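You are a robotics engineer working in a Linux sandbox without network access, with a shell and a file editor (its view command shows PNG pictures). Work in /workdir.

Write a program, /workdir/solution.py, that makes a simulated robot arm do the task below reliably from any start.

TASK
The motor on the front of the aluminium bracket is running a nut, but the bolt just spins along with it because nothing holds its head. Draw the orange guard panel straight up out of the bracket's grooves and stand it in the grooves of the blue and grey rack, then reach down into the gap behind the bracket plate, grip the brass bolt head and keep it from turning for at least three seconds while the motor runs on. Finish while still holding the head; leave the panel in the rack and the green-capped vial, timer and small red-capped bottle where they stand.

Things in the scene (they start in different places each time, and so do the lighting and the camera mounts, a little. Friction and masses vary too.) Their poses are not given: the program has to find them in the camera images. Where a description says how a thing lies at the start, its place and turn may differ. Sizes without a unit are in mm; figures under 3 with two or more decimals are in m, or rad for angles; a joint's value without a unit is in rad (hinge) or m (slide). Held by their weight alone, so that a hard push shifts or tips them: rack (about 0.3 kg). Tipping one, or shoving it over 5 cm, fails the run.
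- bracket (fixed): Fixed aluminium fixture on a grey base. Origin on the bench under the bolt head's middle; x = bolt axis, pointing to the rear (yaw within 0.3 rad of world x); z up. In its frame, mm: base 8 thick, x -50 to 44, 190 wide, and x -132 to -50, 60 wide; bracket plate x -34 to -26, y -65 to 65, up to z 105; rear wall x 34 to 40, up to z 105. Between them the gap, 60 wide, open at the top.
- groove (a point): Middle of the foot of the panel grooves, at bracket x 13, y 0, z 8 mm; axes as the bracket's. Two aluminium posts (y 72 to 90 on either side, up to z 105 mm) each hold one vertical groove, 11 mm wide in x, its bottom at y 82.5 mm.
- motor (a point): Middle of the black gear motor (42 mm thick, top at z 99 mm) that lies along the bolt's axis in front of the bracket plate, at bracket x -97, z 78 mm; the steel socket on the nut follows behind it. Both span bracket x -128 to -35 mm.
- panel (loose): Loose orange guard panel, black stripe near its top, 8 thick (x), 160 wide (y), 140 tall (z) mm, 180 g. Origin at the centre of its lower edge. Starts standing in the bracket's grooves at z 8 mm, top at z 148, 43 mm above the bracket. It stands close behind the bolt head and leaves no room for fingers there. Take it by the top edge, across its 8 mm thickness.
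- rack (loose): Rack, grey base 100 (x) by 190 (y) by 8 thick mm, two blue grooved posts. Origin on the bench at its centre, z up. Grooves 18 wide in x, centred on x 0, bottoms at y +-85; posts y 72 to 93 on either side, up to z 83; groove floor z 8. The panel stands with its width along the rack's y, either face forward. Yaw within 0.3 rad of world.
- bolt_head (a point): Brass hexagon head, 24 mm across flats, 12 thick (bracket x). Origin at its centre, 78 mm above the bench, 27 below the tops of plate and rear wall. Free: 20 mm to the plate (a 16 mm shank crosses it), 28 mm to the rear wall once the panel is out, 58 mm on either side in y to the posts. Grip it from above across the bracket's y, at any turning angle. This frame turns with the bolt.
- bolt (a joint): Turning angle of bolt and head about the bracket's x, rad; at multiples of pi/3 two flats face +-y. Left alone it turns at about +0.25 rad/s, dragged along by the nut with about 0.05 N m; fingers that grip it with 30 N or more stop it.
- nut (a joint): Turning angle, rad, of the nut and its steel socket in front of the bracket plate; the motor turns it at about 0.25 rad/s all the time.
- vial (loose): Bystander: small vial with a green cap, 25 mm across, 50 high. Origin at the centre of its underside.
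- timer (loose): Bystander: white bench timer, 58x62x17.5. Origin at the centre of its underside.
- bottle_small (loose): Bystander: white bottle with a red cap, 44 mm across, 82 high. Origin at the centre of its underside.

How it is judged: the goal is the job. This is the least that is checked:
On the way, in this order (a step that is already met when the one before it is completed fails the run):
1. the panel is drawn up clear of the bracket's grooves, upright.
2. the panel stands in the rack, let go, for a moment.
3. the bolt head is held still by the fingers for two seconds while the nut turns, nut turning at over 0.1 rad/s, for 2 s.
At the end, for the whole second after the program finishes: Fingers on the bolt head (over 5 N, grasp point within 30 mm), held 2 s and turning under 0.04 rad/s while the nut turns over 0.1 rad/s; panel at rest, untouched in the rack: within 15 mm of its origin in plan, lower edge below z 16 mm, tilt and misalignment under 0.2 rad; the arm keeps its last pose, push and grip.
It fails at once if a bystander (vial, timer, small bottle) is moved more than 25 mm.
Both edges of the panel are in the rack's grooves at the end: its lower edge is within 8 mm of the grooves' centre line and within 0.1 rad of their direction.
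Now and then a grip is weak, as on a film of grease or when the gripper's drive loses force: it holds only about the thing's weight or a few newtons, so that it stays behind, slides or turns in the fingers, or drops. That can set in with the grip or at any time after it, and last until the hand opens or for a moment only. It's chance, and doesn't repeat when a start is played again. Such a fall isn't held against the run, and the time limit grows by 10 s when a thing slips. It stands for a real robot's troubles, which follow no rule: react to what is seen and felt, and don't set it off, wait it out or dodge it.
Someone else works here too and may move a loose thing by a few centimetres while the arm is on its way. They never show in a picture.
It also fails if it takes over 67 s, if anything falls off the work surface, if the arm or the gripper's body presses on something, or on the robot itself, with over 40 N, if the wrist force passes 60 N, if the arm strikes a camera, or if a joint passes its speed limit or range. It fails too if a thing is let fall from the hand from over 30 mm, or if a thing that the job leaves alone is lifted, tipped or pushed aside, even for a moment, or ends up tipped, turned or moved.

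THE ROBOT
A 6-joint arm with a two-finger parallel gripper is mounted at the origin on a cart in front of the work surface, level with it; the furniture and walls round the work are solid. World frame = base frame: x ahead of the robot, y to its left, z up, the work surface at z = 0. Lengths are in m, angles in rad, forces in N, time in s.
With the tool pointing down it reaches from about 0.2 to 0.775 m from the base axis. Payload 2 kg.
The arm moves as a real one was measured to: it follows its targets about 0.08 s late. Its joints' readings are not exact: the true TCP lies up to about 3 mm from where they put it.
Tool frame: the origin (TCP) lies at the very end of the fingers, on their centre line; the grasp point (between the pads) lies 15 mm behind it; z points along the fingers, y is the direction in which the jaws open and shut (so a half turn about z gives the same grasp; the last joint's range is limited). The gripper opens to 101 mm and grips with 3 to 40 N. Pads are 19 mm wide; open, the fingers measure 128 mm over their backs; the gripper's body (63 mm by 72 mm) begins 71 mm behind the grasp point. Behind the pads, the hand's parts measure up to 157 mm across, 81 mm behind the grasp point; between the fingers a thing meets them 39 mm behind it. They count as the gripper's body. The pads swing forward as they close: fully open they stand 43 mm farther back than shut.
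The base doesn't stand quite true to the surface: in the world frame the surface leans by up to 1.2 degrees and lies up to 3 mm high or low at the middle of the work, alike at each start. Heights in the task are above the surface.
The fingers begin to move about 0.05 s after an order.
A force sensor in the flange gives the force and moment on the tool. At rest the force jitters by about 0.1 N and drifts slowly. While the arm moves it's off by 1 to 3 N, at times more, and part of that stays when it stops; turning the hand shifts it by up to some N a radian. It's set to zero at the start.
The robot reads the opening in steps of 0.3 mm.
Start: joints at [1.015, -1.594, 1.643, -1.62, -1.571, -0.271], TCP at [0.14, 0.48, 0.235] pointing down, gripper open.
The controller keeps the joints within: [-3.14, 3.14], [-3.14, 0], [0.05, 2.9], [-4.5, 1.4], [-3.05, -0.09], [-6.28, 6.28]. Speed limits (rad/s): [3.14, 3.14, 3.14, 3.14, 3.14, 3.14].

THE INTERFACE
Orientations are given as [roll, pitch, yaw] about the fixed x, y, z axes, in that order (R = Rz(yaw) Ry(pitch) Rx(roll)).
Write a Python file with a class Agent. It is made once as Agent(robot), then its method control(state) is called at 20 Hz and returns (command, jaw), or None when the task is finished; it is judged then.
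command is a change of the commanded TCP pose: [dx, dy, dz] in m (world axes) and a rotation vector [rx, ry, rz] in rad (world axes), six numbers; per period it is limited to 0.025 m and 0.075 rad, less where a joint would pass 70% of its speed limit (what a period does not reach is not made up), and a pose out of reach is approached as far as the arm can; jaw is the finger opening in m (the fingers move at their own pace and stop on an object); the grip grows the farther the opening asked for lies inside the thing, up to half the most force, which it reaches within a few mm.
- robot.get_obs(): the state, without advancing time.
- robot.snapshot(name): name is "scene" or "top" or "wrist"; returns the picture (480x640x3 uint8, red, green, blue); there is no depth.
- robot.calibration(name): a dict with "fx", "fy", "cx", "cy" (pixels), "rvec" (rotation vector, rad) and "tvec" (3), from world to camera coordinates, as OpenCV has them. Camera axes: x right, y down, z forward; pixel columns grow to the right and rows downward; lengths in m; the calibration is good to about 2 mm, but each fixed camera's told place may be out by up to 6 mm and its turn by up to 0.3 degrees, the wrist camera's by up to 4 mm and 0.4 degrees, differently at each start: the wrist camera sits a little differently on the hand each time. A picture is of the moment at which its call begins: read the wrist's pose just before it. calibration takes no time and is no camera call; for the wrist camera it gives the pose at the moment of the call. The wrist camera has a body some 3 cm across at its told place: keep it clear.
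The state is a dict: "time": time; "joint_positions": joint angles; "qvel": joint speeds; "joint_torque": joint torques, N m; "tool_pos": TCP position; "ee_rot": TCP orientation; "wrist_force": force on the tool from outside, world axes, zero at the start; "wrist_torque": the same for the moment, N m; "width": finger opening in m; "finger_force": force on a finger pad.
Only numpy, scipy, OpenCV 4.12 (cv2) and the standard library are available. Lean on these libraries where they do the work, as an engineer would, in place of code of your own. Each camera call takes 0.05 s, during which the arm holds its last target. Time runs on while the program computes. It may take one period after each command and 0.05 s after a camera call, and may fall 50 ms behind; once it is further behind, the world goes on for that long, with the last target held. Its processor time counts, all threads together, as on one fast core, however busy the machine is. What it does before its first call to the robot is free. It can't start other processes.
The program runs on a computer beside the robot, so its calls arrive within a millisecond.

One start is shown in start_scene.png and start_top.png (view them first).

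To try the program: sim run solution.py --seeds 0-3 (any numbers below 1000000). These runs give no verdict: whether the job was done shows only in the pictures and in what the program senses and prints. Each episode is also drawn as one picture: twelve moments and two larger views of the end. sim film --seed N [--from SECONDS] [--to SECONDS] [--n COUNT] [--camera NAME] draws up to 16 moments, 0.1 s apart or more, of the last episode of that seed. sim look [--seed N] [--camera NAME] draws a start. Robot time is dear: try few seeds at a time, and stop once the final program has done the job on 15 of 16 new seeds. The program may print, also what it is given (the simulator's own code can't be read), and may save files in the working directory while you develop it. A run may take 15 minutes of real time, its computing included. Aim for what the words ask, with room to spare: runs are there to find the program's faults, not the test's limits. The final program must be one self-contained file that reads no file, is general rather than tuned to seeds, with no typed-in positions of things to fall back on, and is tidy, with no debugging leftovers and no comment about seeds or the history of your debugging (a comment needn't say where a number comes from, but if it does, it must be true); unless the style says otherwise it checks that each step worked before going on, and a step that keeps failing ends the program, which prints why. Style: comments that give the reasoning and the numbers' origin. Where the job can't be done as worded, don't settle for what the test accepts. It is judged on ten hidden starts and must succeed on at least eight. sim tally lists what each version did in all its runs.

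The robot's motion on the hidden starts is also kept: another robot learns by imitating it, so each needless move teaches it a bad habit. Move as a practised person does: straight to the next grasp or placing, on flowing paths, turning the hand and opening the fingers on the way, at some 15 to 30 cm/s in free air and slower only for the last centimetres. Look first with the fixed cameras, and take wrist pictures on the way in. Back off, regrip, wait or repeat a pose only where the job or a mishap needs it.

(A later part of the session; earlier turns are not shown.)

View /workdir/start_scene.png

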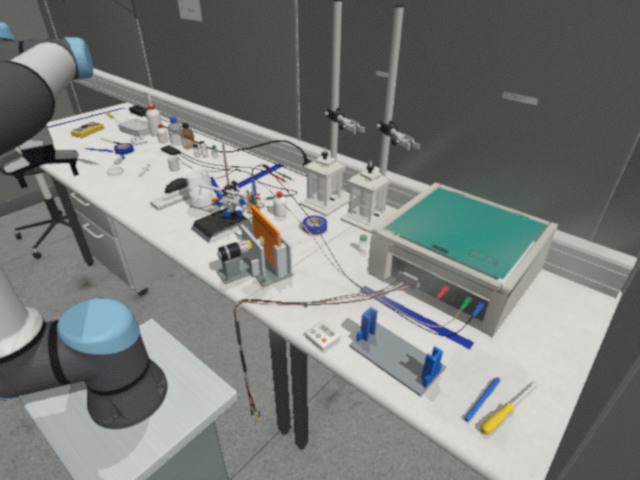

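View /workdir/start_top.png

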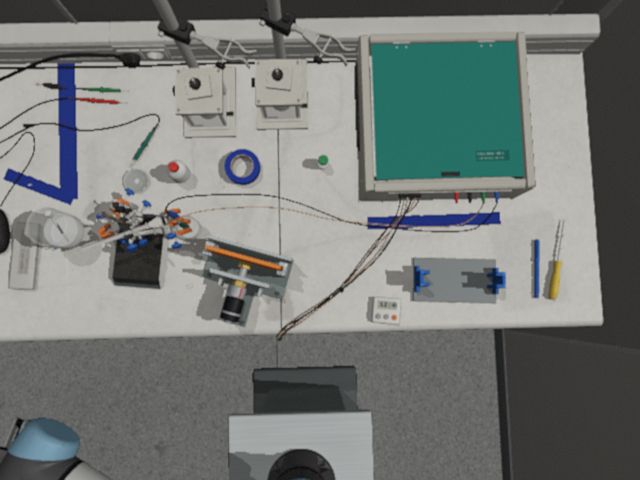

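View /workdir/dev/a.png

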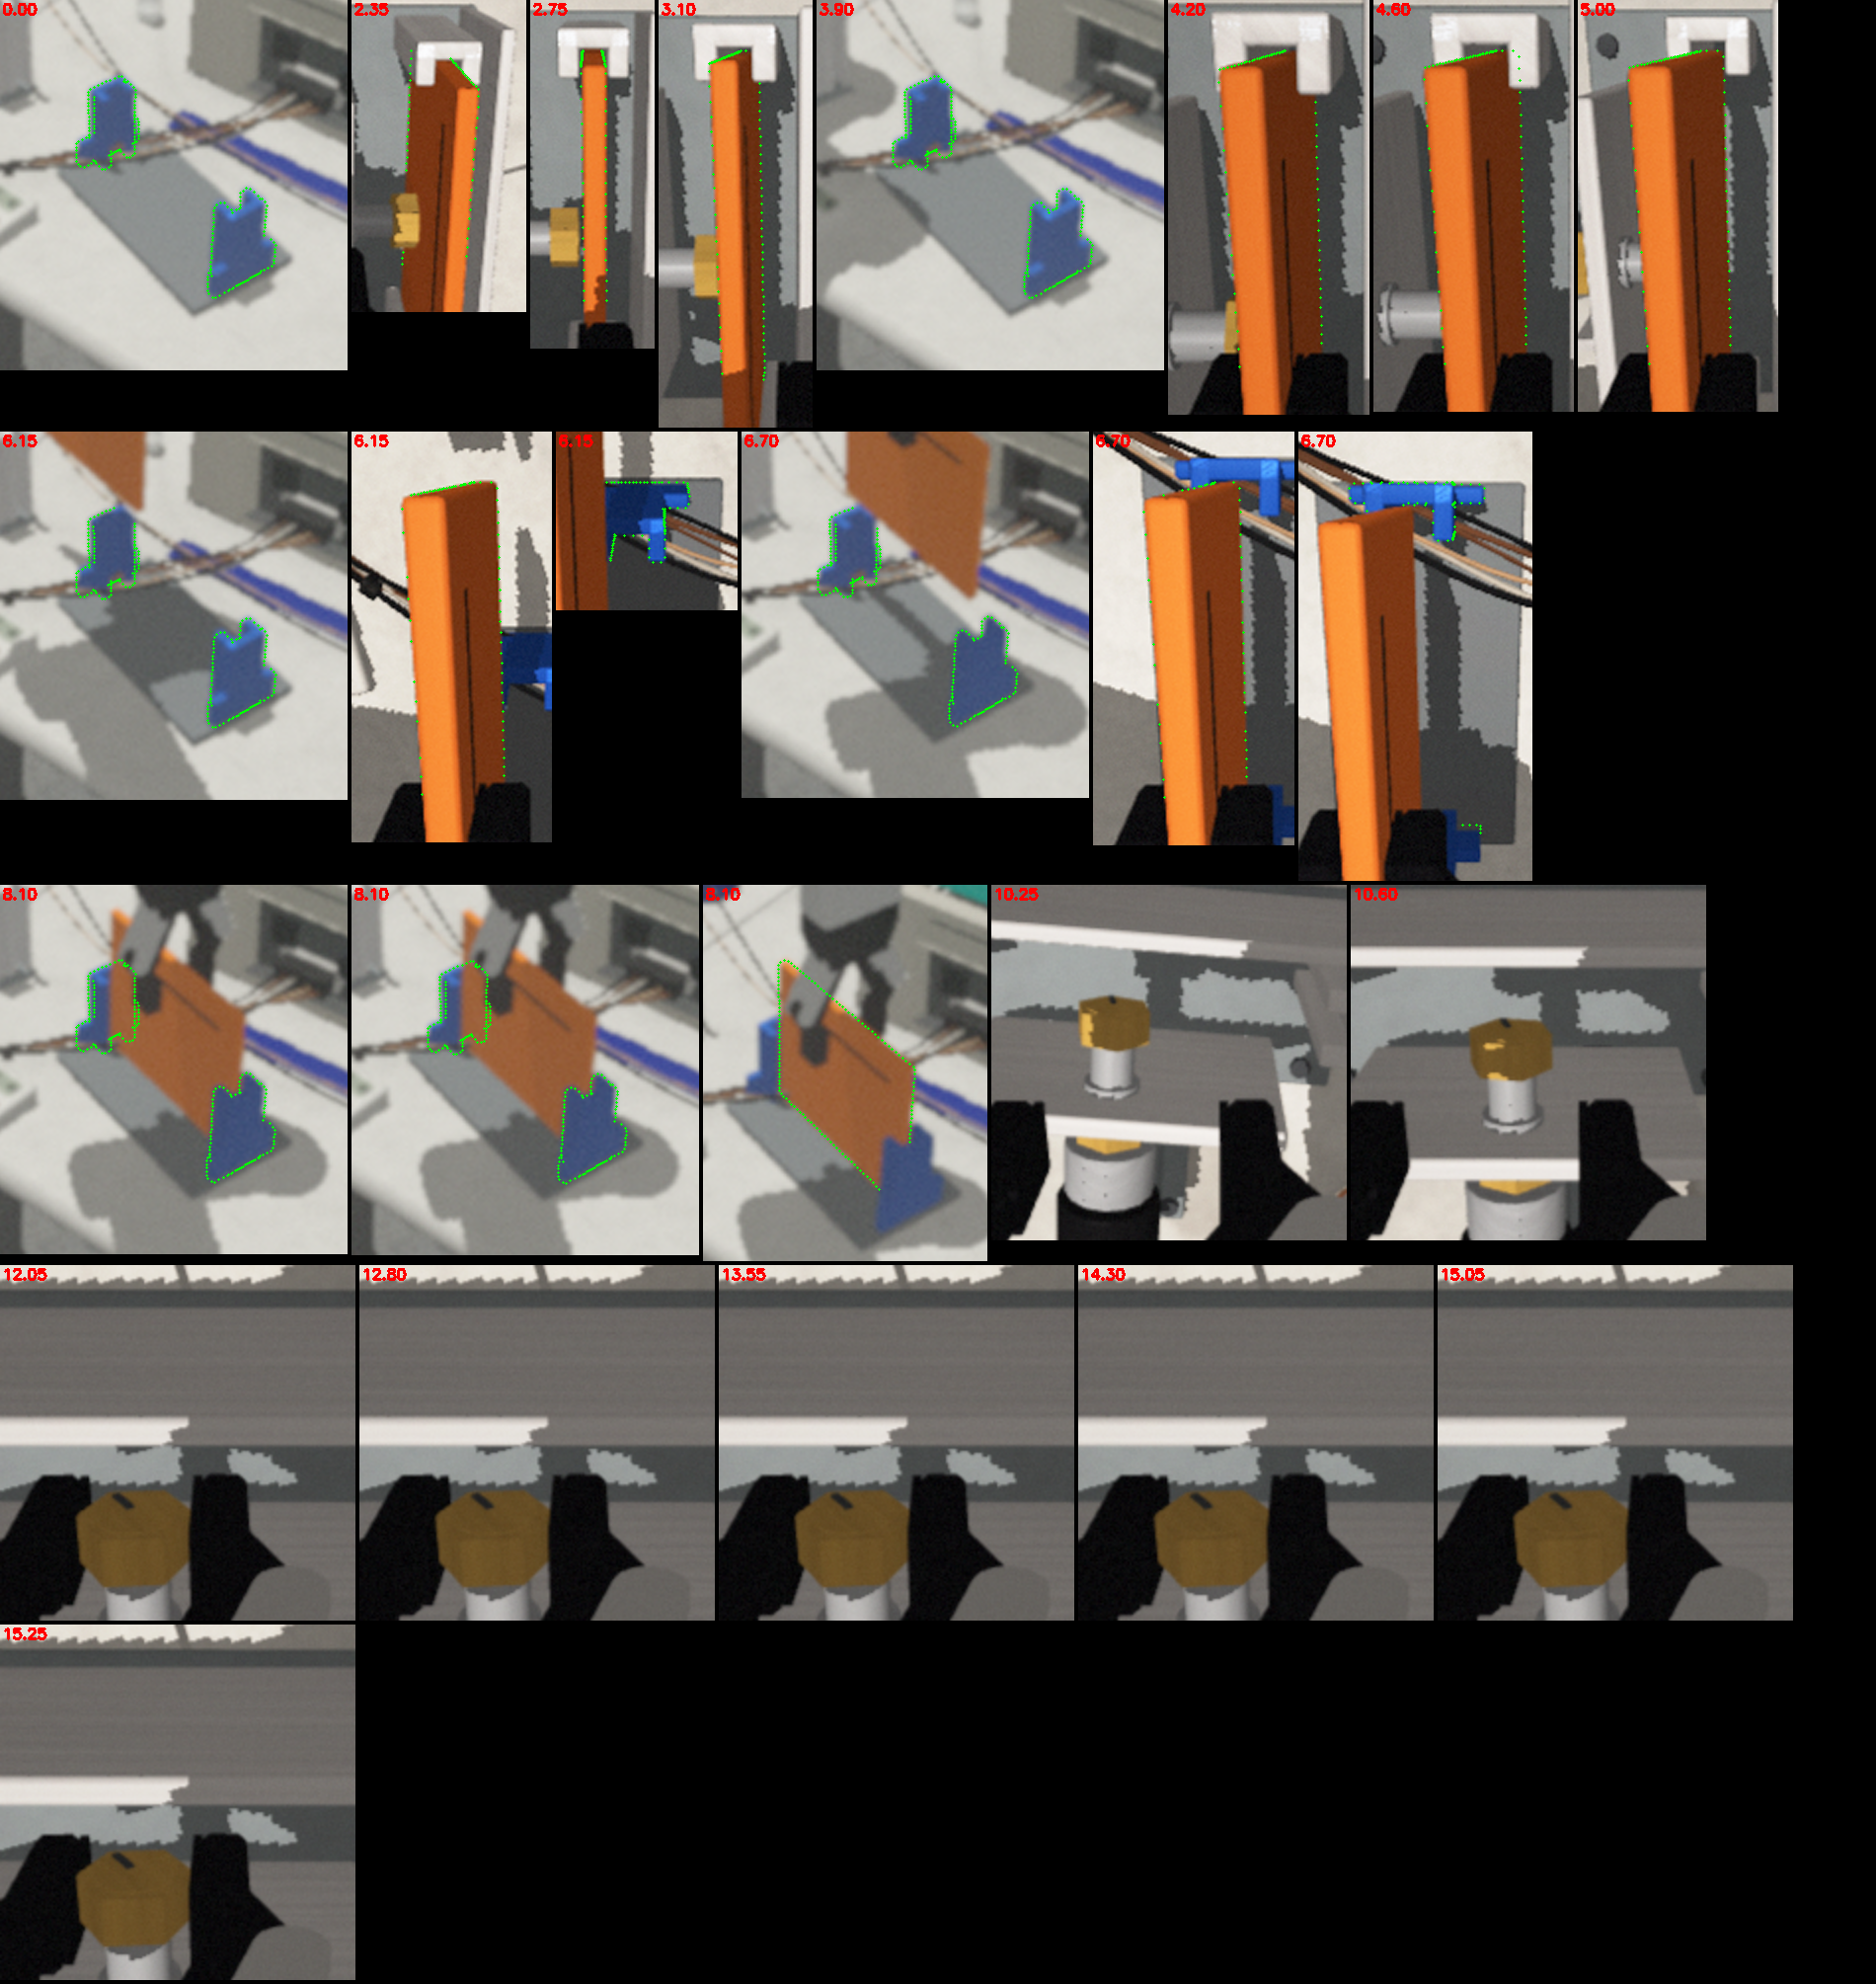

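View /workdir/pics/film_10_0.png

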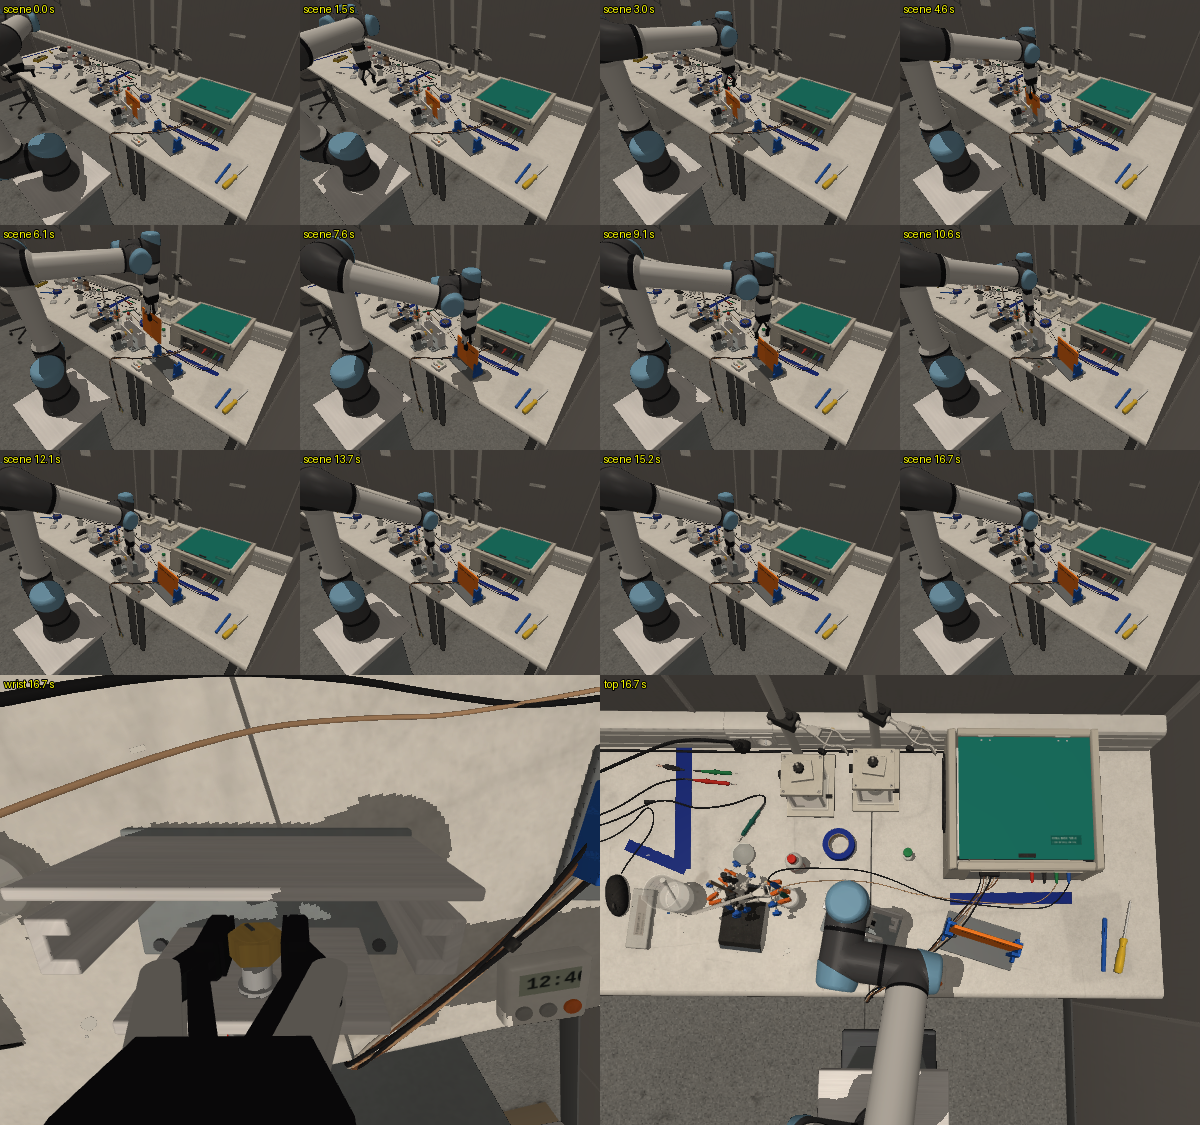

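```bash
cd /workdir; cat > ed.py <<'E'
s=open('solution.py').read()
i=s.index('# ---------------------------------------------------------------- the job')
s=s[:i]
s=s.replace('''        self.strokes.append([np.asarray(delta, float), duration, -delay])
''','''        self.strokes.append([np.asarray(delta, float), duration, -max(delay, 0.0)])

    def rise(self, height, duration):
        self.add((0, 0, height, 0, 0, 0), duration)
''').replace('''        """Add the stroke that makes the path end at T, and return when it will be over."""
        duration = duration or self.time_for(T)
        self.add(self.gap_to(T), duration, delay)
        return delay + duration
''','''        """Add the stroke that makes the path end at T."""
        self.add(self.gap_to(T), duration or self.time_for(T), delay)

    def swing(self, T, sinking, overlap):
        """Travel level to above T, and sink to it in a stroke of `sinking` seconds that begins
        `overlap` seconds before the travel ends."""
        above = moved(T, (0, 0, -self.gap_to(T)[2]))
        travel = self.time_for(above)
        self.steer(above, travel)
        self.steer(T, sinking, delay=travel - overlap)

    def time_left(self):
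        return max((duration - age for _, duration, age in self.strokes), default=0.0)
''')
s+='''# ---------------------------------------------------------------- the job

# The fingertips go 35 mm over the panel's top edge: whole pads on it, 8 mm above the bracket.
BITE = 35 * MM
PANEL_GRASP = pose((0, 0, PANEL_HEIGHT - BITE), (0, 0, np.pi / 2)) @ DOWN
# The pads' middle is 15 mm behind the TCP, and they swing back about 2 mm at the head's width.
HEAD_GRASP = pose((0, 0, -17 * MM)) @ DOWN
PANEL_OPENING = 36 * MM  # 14 mm spare on each side, more than the top camera's error
HEAD_OPENING = 44 * MM   # the head is 27.7 mm over its corners
HOVER = RACK_DEPTH + 16 * MM  # the lower edge's height over the rack's floor before it goes in
BUMP = 10.0      # N of sudden change: above the sensor's error in motion, far below the 40 N limit
FIRM = 12.0      # N on a pad: a sound grip reads 18 to 20, a weak one a few
HOLD_TIME = 3.5  # s: the three asked for, and some to spare
TRIES = 4


class Failure(Exception):
    """The job cannot go on."""


class Mishap(Exception):
    """A step went wrong in a way that may be put right."""


class Agent:
    def __init__(self, robot):
        self.robot = robot
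        self.state = robot.get_obs()
        self.path = Path(tool_pose(self.state))
        self.jaw = self.state["width"]
        self.usual_force = np.zeros(3)  # the force sensor's slowly wandering reading in free air
        self.mount = np.eye(4)          # correction of the wrist camera's told pose
        self.seat = None                # the panel's pose in the bracket
        self.rack = None
        self.rack_in_scene = None       # the rack as the scene camera, with its own error, places it
        self.held = None                # the panel's pose in the tool frame while it is gripped
        self.held_at_first = None
        self.job = self.run()

    def control(self, state):
        self.state = state
        try:
            next(self.job)
        except StopIteration:
            return None
        except Failure as failure:
            self.report(f"giving up: {failure}")
            return None
        # Turning the hand shifts the reading by up to 10 N, so the zero follows within about 0.5 s.
        self.usual_force += 0.1 * (state["wrist_force"] - self.usual_force)
        return self.path.command(), self.jaw

    def report(self, text):
        print(f"{self.state['time']:5.2f} s  {text}")

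    def run(self):
        self.survey()
        yield from self.move_panel()
        yield from self.hold_head()
        if not self.panel_in_rack():
            raise Failure("the bolt head is held, but the panel is no longer seen in the rack")
        self.report("done: the panel stands in the rack and the bolt head is held")

    # ------------------------------------------------------------ looking

    def look(self, name):
        state = self.robot.get_obs()
        calibration = self.robot.calibration(name)
        view = View(self.robot.snapshot(name), calibration)
        view.tool = tool_pose(state)
        if name == "wrist":
            view.camera = view.tool @ self.mount @ np.linalg.inv(view.tool) @ view.camera
            view.blockers.append((view.tool, hand_boxes(state["width"])))
        return view

    def survey(self):
        """Find panel and rack with the fixed cameras and true up the wrist camera."""
        for _ in range(TRIES):
            top = self.look("top")
            (self.seat, panel_match), (self.rack, rack_match) = find_panel(top), find_rack(top)
            if min(panel_match, rack_match) > GOOD_FIT:
                break
        else:
            raise Failure(f"the top camera shows no {'panel' if panel_match <= GOOD_FIT else 'rack'}")
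        scene = self.look("scene")
        self.rack_in_scene, _ = fit([scene], POSTS, search(scene, POSTS, self.rack, 12), ON_BENCH)
        wrist = self.look("wrist")
        wrist.blockers.clear()  # here the fingers are what is looked at
        self.mount = wrist_mount_error(wrist, self.state)

    def measure_panel(self, views):
        """The panel's pose in the bracket from wrist pictures, or None if they do not show it."""
        views[-1].blockers.append((self.seat, BRACKET))
        panel, match = fit(views, PANEL, search(views[-1], PANEL, self.seat, 25), STANDING)
        return panel if match > GOOD_FIT else None

    def follow_rack(self):
        """Apply any move of the rack that the scene camera shows. Only the change is used, so the
        camera's own error drops out."""
        scene, before = self.look("scene"), self.rack_in_scene
        if self.held is not None:
            scene.blockers.append((scene.tool @ self.held, PANEL.solid))
        level = np.multiply(ON_BENCH, (1, 1, 0, 1, 1, 1))
        after, match = fit([scene], POSTS, before, level, (3, 2))
        if match < 0.8:  # not clearly where it was: search 35 px, some 8 cm, around
            guess = search(scene, POSTS, before, 35, np.linspace(-0.24, 0.24, 7))
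            after, match = max((after, match), fit([scene], POSTS, guess, level), key=lambda m: m[1])
        if match > GOOD_FIT and corner_shift(before, after) > 2.5 * MM:  # fits repeat to under 1 mm
            self.report(f"the rack has moved by {corner_shift(before, after) / MM:.0f} mm")
            self.rack = moved(self.rack, after[:3, 3] - before[:3, 3], difference(before, after)[5])
            self.rack_in_scene = after

    def measure_rack(self, view):
        """Refine the rack's pose from a wrist picture. The far post is mostly behind the fingers,
        so height, lean and yaw may change but little."""
        view.blockers.append((view.tool @ self.held, PANEL.solid))
        guess = search(view, POSTS, self.rack, 15)
        rack, match = fit([view], POSTS, guess, (0.01, 0.01, 0.001, 0.001, 0.001, 0.003))
        if match > GOOD_FIT:
            self.rack = rack
        return match > GOOD_FIT

    def measure_held(self):
        """Update the panel's pose in the hand from a wrist picture, and return the picture."""
        view = self.look("wrist")
        panel, match = fit([view], PANEL, view.tool @ self.held, ALONG_JAWS, (14, 8, 4, 2))
        if match > GOOD_FIT:
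            self.held = np.linalg.inv(view.tool) @ panel
        return view

    def panel_stands_at(self, place, blocker):
        """Whether the scene camera shows the panel standing at this pose, partly hidden by the
        blocker. The rack's grooves let it stand 5 mm off and lean by 0.13 rad."""
        scene = self.look("scene")
        error = self.rack_in_scene[:3, 3] - self.rack[:3, 3]
        place = moved(place, error)
        scene.blockers.append((moved(blocker[0], error), blocker[1]))
        panel, match = fit([scene], PANEL, search(scene, PANEL, place, 6),
                           (0.005, 0.005, 0.001, 0.01, 0.1, 0.02), (10, 6, 3, 2))
        lean = np.linalg.norm(difference(place, panel)[3:5])
        return match > GOOD_FIT and corner_shift(place, panel) < 14 * MM and lean < 0.18

    def panel_in_bracket(self):
        return self.panel_stands_at(self.seat, (self.seat, BRACKET))

    def panel_in_rack(self):
        if self.panel_stands_at(raised(self.rack, FLOOR), (self.rack, POSTS.solid)):
            return True
        self.follow_rack()
        return self.panel_stands_at(raised(self.rack, FLOOR), (self.rack, POSTS.solid))

    # ------------------------------------------------------------ small moves

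    def wait(self, duration):
        """Let the path run on, watching for a knock and for the loss of the panel."""
        for _ in range(round(duration / PERIOD)):
            yield
            if np.linalg.norm(self.state["wrist_force"] - self.usual_force) > BUMP:
                self.path.stop(at=tool_pose(self.state))
                raise Mishap("the hand met something")
            if self.held is not None and self.state["width"] < 4 * MM:
                self.path.stop()
                self.held = None
                raise Mishap("the panel slipped out of the fingers")

    def until(self, time_left):
        """Wait until the path has this long to go."""
        yield from self.wait(self.path.time_left() - time_left)

    def coast(self, duration):
        """Let the path run on unguarded, for moves that relieve a contact."""
        for _ in range(round(duration / PERIOD)):
            yield

    def grip_is_weak(self):
        return self.state["finger_force"] < FIRM

    def let_go(self, opening):
        """Open the fingers; the arm may move on once they are nearly there."""
        self.jaw, self.held = opening, None
        for _ in range(20):
            yield
            if self.state["width"] > opening - 10 * MM:
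                return
        raise Failure("the fingers do not open")

    def close_on(self, least, most):
        """Close with full force on a thing that cannot give way sideways. The hand gives way
        instead, along the jaws, until both pads press alike."""
        self.jaw, zero, calm = 0.0, self.state["wrist_force"], 0
        for _ in range(20):
            yield
            axis = tool_pose(self.state)[:3, 1]
            push = (self.state["wrist_force"] - zero) @ axis
            if abs(push) > 3:  # small steps: the arm is stiff and answers late
                self.path.add(np.r_[axis * np.clip(0.03 * MM * push, -MM, MM), 0, 0, 0], PERIOD)
            calm = calm + 1 if not self.grip_is_weak() and abs(push) < 5 else 0
            if calm >= 2:
                break
        if not least < self.state["width"] < most:
            raise Mishap(f"the fingers closed to {self.state['width'] / MM:.0f} mm")
        if self.grip_is_weak():
            raise Mishap("the grip is weak")

    def set_down(self, floor):
        """Lower the held panel until it bears on the floor of the grooves at this pose. Pictures
        give the height to about 3 mm, so the floor is felt for, at 2 cm/s, from 6 mm above it."""
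        near = raised(floor, 6 * MM) @ np.linalg.inv(self.held)
        self.path.steer(near, 1.3 * self.path.time_for(near))
        yield from self.until(PERIOD)
        zero = self.usual_force[2]
        for _ in range(14):
            self.path.add(np.r_[-floor[:3, 2] * MM, 0, 0, 0], PERIOD)
            yield
            if self.state["wrist_force"][2] - zero > 3:  # more than the panel's 1.8 N of weight
                break
        self.path.stop(at=tool_pose(self.state))

    # ------------------------------------------------------------ the panel

    def move_panel(self):
        """A Mishap gets here only when the panel is supported or lost, so the hand may open."""
        for attempt in range(TRIES):
            try:
                yield from self.reach_panel() if attempt == 0 else self.return_to_panel()
                yield from self.grip_panel()
                yield from self.draw_panel()
                yield from self.stand_in_rack()
                return
            except Mishap as mishap:
                self.report(mishap)
            yield from self.let_go(PANEL_OPENING)
            for _ in range(TRIES):
                if self.panel_in_bracket():
                    break
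                if self.panel_in_rack():
                    return
                yield from self.coast(0.2)  # it may still be falling or rocking
            else:
                raise Failure("the panel stands in neither bracket nor rack; lying, it is too wide "
                              "for the fingers")
        raise Failure("the panel could not be drawn out")

    def reach_panel(self):
        """Swing over to the panel and sink onto its top edge, correcting from wrist pictures."""
        self.jaw, rough, views = PANEL_OPENING, self.seat, []
        # When the travel ends the descent is half done, the fingertips 25 mm above the panel.
        self.path.swing(rough @ PANEL_GRASP, sinking=1.5, overlap=0.75)
        for time_left in (1.4, 1.05, 0.75):
            yield from self.until(time_left)
            views.append(self.look("wrist"))
            panel = self.measure_panel(views)
            if panel is None:
                views.pop()
            else:
                self.seat = panel
                self.path.steer(panel @ PANEL_GRASP, 0.5)
        if not views:
            self.path.stop()
            raise Mishap("the wrist camera did not find the panel")
        # The top camera is out by much the same at the rack, which stands on the same leaning bench.
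        self.rack = self.seat @ np.linalg.inv(rough) @ self.rack
        yield from self.until(0.2)
        self.jaw = PANEL_OPENING / 2  # the fingers are astride the panel and may begin to close
        self.follow_rack()
        yield from self.until(0)

    def return_to_panel(self):
        """Go back to the panel in the bracket: directly if the open fingers are still in line with
        it, otherwise over its top edge."""
        grasp = self.seat @ PANEL_GRASP
        if np.linalg.norm(self.path.gap_to(grasp)[:2]) > 8 * MM:
            above = moved(grasp, (0, 0, BITE + 25 * MM))
            yield from self.rise_to(above[2, 3])
            self.path.steer(above)
            yield from self.until(0.1)
        panel = self.measure_panel([self.look("wrist")])  # it may have shifted within its play
        self.path.steer(grasp if panel is None else panel @ PANEL_GRASP)
        yield from self.until(0)

    def rise_to(self, z):
        """Start straight up to height z, and return when the next move may blend in."""
        if z > self.path.now[2]:
            duration = max(0.6, (z - self.path.now[2]) / SPEED)
            self.path.rise(z - self.path.now[2], duration)
            yield from self.coast(0.7 * duration)

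    def grip_panel(self):
        """Close on the panel and note how it sits in the hand, to tell a slip by later."""
        yield from self.close_on(5 * MM, 11 * MM)
        view = self.look("wrist")
        view.blockers.append((self.seat, BRACKET))
        off = difference(self.seat @ PANEL_GRASP, view.tool)
        guess = view.tool @ pose((-off[0], 0, -off[2])) @ np.linalg.inv(PANEL_GRASP)
        panel, match = fit([view], PANEL, guess, ACROSS_JAWS)
        self.held = np.linalg.inv(view.tool) @ (panel if match > GOOD_FIT else guess)
        self.held_at_first = self.held

    def draw_panel(self):
        """Draw the panel up along the grooves, to 28 mm above the bracket. A grip that gives way
        is renewed here, where the grooves can still take the panel back."""
        self.path.add(np.r_[self.seat[:3, 2] * (BRACKET_DEPTH + 28 * MM), 0, 0, 0], 1.1)
        try:
            for period in range(1, 18):  # by then the lower edge is commanded 12 mm over the posts
                yield from self.wait(PERIOD)
                if period in (7, 14):  # the hand has risen about 20 and 75 mm
                    self.measure_held()
                if self.grip_is_weak() or corner_shift(self.held_at_first, self.held) > 5 * MM:
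                    raise Mishap("the panel is slipping in the fingers")
        except Mishap:
            self.path.stop()
            if self.held is not None:
                yield from self.put_back()
            raise

    def put_back(self):
        """Lower the panel to the bracket's floor, unless it has stayed there."""
        yield from self.coast(LAG)
        try:
            if self.height_in_bracket() > 6 * MM:
                yield from self.set_down(self.seat)
        except Mishap:
            if self.held is not None and self.height_in_bracket() > 20 * MM:
                raise Failure("the panel is stuck above the bracket's floor")

    def height_in_bracket(self):
        view = self.measure_held()
        return difference(self.seat, view.tool @ self.held)[2]

    def over_rack(self):
        """The tool pose that holds the panel just above the rack's grooves."""
        return raised(self.rack, FLOOR + HOVER) @ np.linalg.inv(self.held)

    def stand_in_rack(self):
        for _ in range(TRIES):
            try:
                yield from self.carry()
                yield from self.line_up()
                yield from self.set_down(raised(self.rack, FLOOR))
                break
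            except Mishap as mishap:
                if self.held is None:
                    raise
                self.report(f"{mishap} on the way into the rack")
                self.measure_held()
                yield from self.rise_to(max(self.over_rack()[2, 3], self.path.now[2] + 10 * MM))
        else:
            raise Failure("the panel does not go into the rack's grooves")
        yield from self.let_go(HEAD_OPENING)
        if not self.panel_in_rack():
            raise Mishap("the panel is not seen standing in the rack")

    def carry(self):
        """Carry the panel over, sinking only at the end, when it is past the bracket. There is no
        place to regrip on the way, so a slip is tracked and the hand sinks that much less."""
        self.path.swing(self.over_rack(), sinking=0.8, overlap=0.7)
        for left in range(round(self.path.time_left() / PERIOD), 4, -1):  # in periods
            yield from self.wait(PERIOD)
            if left == 13:
                self.follow_rack()
            elif left == 20 or (self.grip_is_weak() and left % 4 == 0):
                self.measure_held()
            else:
                continue
            self.path.steer(self.over_rack(), max((left - 4) * PERIOD, self.path.time_for(self.over_rack())))
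        yield from self.until(0.2)

    def line_up(self):
        """Make sure that the panel is over the grooves, which leave 5 mm on every side. A small
        correction is over before the panel has sunk to the posts; a larger one is seen through."""
        for _ in range(2 * TRIES):
            self.follow_rack()
            seen = self.measure_rack(self.measure_held())
            gap = self.path.gap_to(self.over_rack())
            if seen and np.linalg.norm(gap[:2]) + 80 * MM * np.linalg.norm(gap[3:]) < 5 * MM:
                self.path.steer(self.over_rack(), 0.2)
                return
            self.path.steer(self.over_rack())
            yield from self.until(0)
        raise Failure("the panel could not be lined up with the rack")

    # ------------------------------------------------------------ the bolt

    def hold_head(self):
        on_head, widths = False, (22 * MM, 30 * MM)
        for _ in range(TRIES):
            try:
                if not on_head:
                    yield from self.reach_head()
                yield from self.close_on(*widths)
                yield from self.keep_still()
                return
            except Mishap as mishap:
                self.report(mishap)
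            on_head = widths[0] < self.state["width"] < widths[1]  # then only the grip needs renewing
            yield from self.let_go(HEAD_OPENING)
        raise Failure("the bolt head could not be held still")

    def measure_head(self, head):
        """The head's pose corrected by the middle of its brass patch in a wrist picture: a hexagon
        is symmetric about its centre at any angle. None if no such patch is near."""
        view = self.look("wrist")
        shifts = [view.at_height(blob.mean(axis=0), head[2, 3]) - head[:3, 3]
                  for blob in view.blobs(BRASS, 300)]
        shift = min(shifts, key=np.linalg.norm, default=None)
        return moved(head, shift) if shift is not None and np.linalg.norm(shift) < 10 * MM else None

    def reach_head(self):
        """Rise off the panel, swing back with a quarter turn and sink into the bracket's gap. The
        turn puts the camera at the rear, from where it sees the whole head."""
        self.jaw, head, seen = HEAD_OPENING, self.seat @ pose(HEAD), False
        yield from self.rise_to(self.rack[2, 3] + FLOOR + PANEL_HEIGHT + 25 * MM)
        # When the travel ends the fingertips are still some 25 mm above the bracket.
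        self.path.swing(head @ HEAD_GRASP, sinking=1.5, overlap=0.6)
        for time_left in (1.1, 0.8):
            yield from self.until(time_left)
            measured = self.measure_head(head)
            if measured is not None:
                head, seen = measured, True
                self.path.steer(head @ HEAD_GRASP, 0.4)
        if not seen:  # the seat places the head to within the panel's play, and the grip checks it
            self.report("no clear view of the bolt head: going by the panel's seat")
        yield from self.until(0)

    def keep_still(self):
        """Hold until the head has stood still for HOLD_TIME. A turning hexagon changes the opening
        between 24 and 27.7 mm, so a steady opening under a firm grip shows that it stands. Settling
        towards its flats only restarts the count; prying the fingers apart calls for a new grip."""
        since, width = self.state["time"], self.state["width"]
        while self.state["time"] < since + HOLD_TIME:
            yield
            change = self.state["width"] - width  # one step of the reading, 0.3 mm, means nothing
            if self.grip_is_weak() or change > 0.45 * MM:
                raise Mishap("the grip on the bolt head gave way")
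            if change < -0.45 * MM:
                since, width = self.state["time"], self.state["width"]
'''
s=s.replace('''def tool_pose(state):''','''def corner_shift(A, B):
    """How far apart two poses put the ends of the panel's lower edge."""
    ends = np.array([(0, 80, 0), (0, -80, 0)]) * MM
    return np.linalg.norm(apply(A, ends) - apply(B, ends), axis=1).max()


def tool_pose(state):''')
s=s.replace("self.tool = None    # wrist pictures: the tool's pose at that moment","self.tool = None    # the tool's pose at that moment")
open('solution.py','w').write(s)
E
python3 ed.py; sh mk.sh b 0; sim run dev_run.py --seeds 2-7
cat > sm.py <<'E'
from solution import *
import pickle,sys,glob
from t1 import sheet
np.set_printoptions(precision=1,suppress=True,linewidth=220)
ims=[]
import os
for f in sorted(glob.glob('dev/r_%s_*.pkl'%sys.argv[1]),key=os.path.getmtime):
    D=pickle.load(open(f,'rb'));V=D['views'];L=D['log']
    q={}
    for t,idx,n,g,T,m in D['fits']: q.setdefault(V[idx[-1]]['name'][0]+n,[]).append(m)
    print(f,' '.join('%s %.2f'%(k,max(v) if k[0]=='t' else min(v)) for k,v in q.items()),'cpu %.0f'%(1e3*max(l[3] for l in L[1:])),'w %.1f f %.1f'%(L[-1][0]['width']*1e3,L[-1][0]['finger_force']),[m for m in D['msgs'][:-1]])
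    wp=[(g,T) for t,idx,n,g,T,m in D['fits'] if n=='posts' and V[idx[-1]]['name']=='wrist']
    sp=[(g,T) for t,idx,n,g,T,m in D['fits'] if n=='panel' and V[idx[-1]]['name']=='scene']
    rs=[T for t,idx,n,g,T,m in D['fits'] if n=='posts' and V[idx[-1]]['name']=='scene']
    u=np.zeros(3);mx=0
    for l in L:
        F=l[0]['wrist_force'];d=np.linalg.norm(F-u);u+=.1*(F-u)
        if l[0]['tool_pos'][2]>.125: mx=max(mx,d)
    print('    panel in rack',difference(raised(rs[-1],FLOOR),sp[-1][1])*1e3,'free-air dF %.1f'%mx,'n rack looks',len(wp))
    w,s,t=[v['image'] for v in V[-3:]]
    v=View.__new__(View);v.__dict__=V[-1];c=v.project(D['rack'][:3,3]).astype(int)
    ims.append(np.hstack([cv2.resize(w[200:340,200:340],(280,280)),cv2.resize(t[c[1]-35:c[1]+35,c[0]-55:c[0]+65],(480,280),interpolation=cv2.INTER_CUBIC)]))
sheet(ims,'dev/a.png',1540)
E
python3 sm.py b
```

View /workdir/dev/a.png

```text
seed 2: ran (21.35 s)
  peaks (forces smoothed over 0.04 s; joint_speed as a share of its limit): {'wrist_N': 50.6, 'joint_speed': 0.5}; upsets: ['rack was moved 19 mm at 9.2 s']
  printed:
     4.15 s  the panel is slipping in the fingers
     9.35 s  the hand met something on the way into the rack
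    10.00 s  the rack has moved by 20 mm
    19.85 s  done: the panel stands in the rack and the bolt head is held
    dev/r_b_2962.pkl
seed 3: ran (17.9 s)
  peaks (forces smoothed over 0.04 s; joint_speed as a share of its limit): {'wrist_N': 13.73, 'joint_speed': 0.59}; upsets: ['rack was moved 25 mm at 6.4 s']
  printed:
     6.90 s  the rack has moved by 25 mm
    16.40 s  done: the panel stands in the rack and the bolt head is held
    dev/r_b_8150.pkl
seed 4: ran (17.0 s)
  peaks (forces smoothed over 0.04 s; joint_speed as a share of its limit): {'wrist_N': 24.0, 'joint_speed': 0.56}
  printed:
    15.50 s  done: the panel stands in the rack and the bolt head is held
    dev/r_b_8493.pkl
seed 5: ran (16.5 s)
  peaks (forces smoothed over 0.04 s; joint_speed as a share of its limit): {'wrist_N': 22.61, 'joint_speed': 0.58}
  printed:
    15.00 s  done: the panel stands in the rack and the bolt head is held
    dev/r_b_3272.pkl
seed 6: ran (17.5 s)
  peaks (forces smoothed over 0.04 s; joint_speed as a share of its limit): {'wrist_N': 22.2, 'joint_speed': 0.57}
  printed:
    16.00 s  done: the panel stands in the rack and the bolt head is held
    dev/r_b_1063.pkl
seed 7: ran (16.85 s)
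  peaks (forces smoothed over 0.04 s; joint_speed as a share of its limit): {'wrist_N': 17.23, 'joint_speed': 0.59}
  printed:
    15.35 s  done: the panel stands in the rack and the bolt head is held
    dev/r_b_7624.pkl
seed 2 drawn, picture: /workdir/pics/film_16_2.png
seed 3 drawn, picture: /workdir/pics/film_16_3.png
seed 4 drawn, picture: /workdir/pics/film_16_4.png
seed 5 drawn, picture: /workdir/pics/film_16_5.png
seed 6 drawn, picture: /workdir/pics/film_16_6.png
seed 7 drawn, picture: /workdir/pics/film_16_7.png
6 run
dev/r_b_8150.pkl tpanel 0.83 tposts 0.91 sposts 0.05 wpads 0.50 wpanel 0.89 wposts 0.85 spanel 0.93 cpu 34 w 24.4 f 17.9 [(6.9, 'the rack has moved by 25 mm')]
    panel in rack [  4.    1.4  -0.4 -12.1   2.6  -8.9] free-air dF 4.0 n rack looks 2
dev/r_b_3272.pkl tpanel 0.82 tposts 0.90 sposts 0.96 wpads 0.48 wpanel 0.87 wposts 0.83 spanel 0.88 cpu 29 w 26.7 f 17.6 []
    panel in rack [  4.    0.7  -0.2  -8.2 -13.9 -11.9] free-air dF 3.2 n rack looks 1
dev/r_b_8493.pkl tpanel 0.92 tposts 0.85 sposts 0.91 wpads 0.49 wpanel 0.94 wposts 0.89 spanel 0.90 cpu 32 w 26.7 f 17.9 []
    panel in rack [  1.8   0.2  -0.3 -12.4   0.4 -31.6] free-air dF 3.7 n rack looks 1
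dev/r_b_2962.pkl tpanel 0.86 tposts 0.86 sposts 0.27 wpads 0.49 wpanel 0.63 spanel 0.55 wposts 0.79 cpu 33 w 26.1 f 19.1 [(4.15, 'the panel is slipping in the fingers'), (9.35, 'the hand met something on the way into the rack'), (10.0, 'the rack has moved by 20 mm')]
    panel in rack [  2.2   0.7  -0.5 -17.7 -17.2 -18. ] free-air dF 55.6 n rack looks 3
dev/r_b_1063.pkl tpanel 0.71 tposts 0.66 sposts 0.85 wpads 0.50 wpanel 0.90 wposts 0.84 spanel 0.93 cpu 33 w 24.4 f 17.1 []
    panel in rack [  3.4   0.3  -0.3  -5.8  -8.9 -20.4] free-air dF 3.7 n rack looks 1
dev/r_b_7624.pkl tpanel 0.92 tposts 0.84 sposts 0.82 wpads 0.49 wpanel 0.91 wposts 0.83 spanel 0.85 cpu 29 w 23.6 f 17.3 []
    panel in rack [  2.9   1.   -0.4 -14.3  -2.5 -27.3] free-air dF 2.6 n rack looks 1
```

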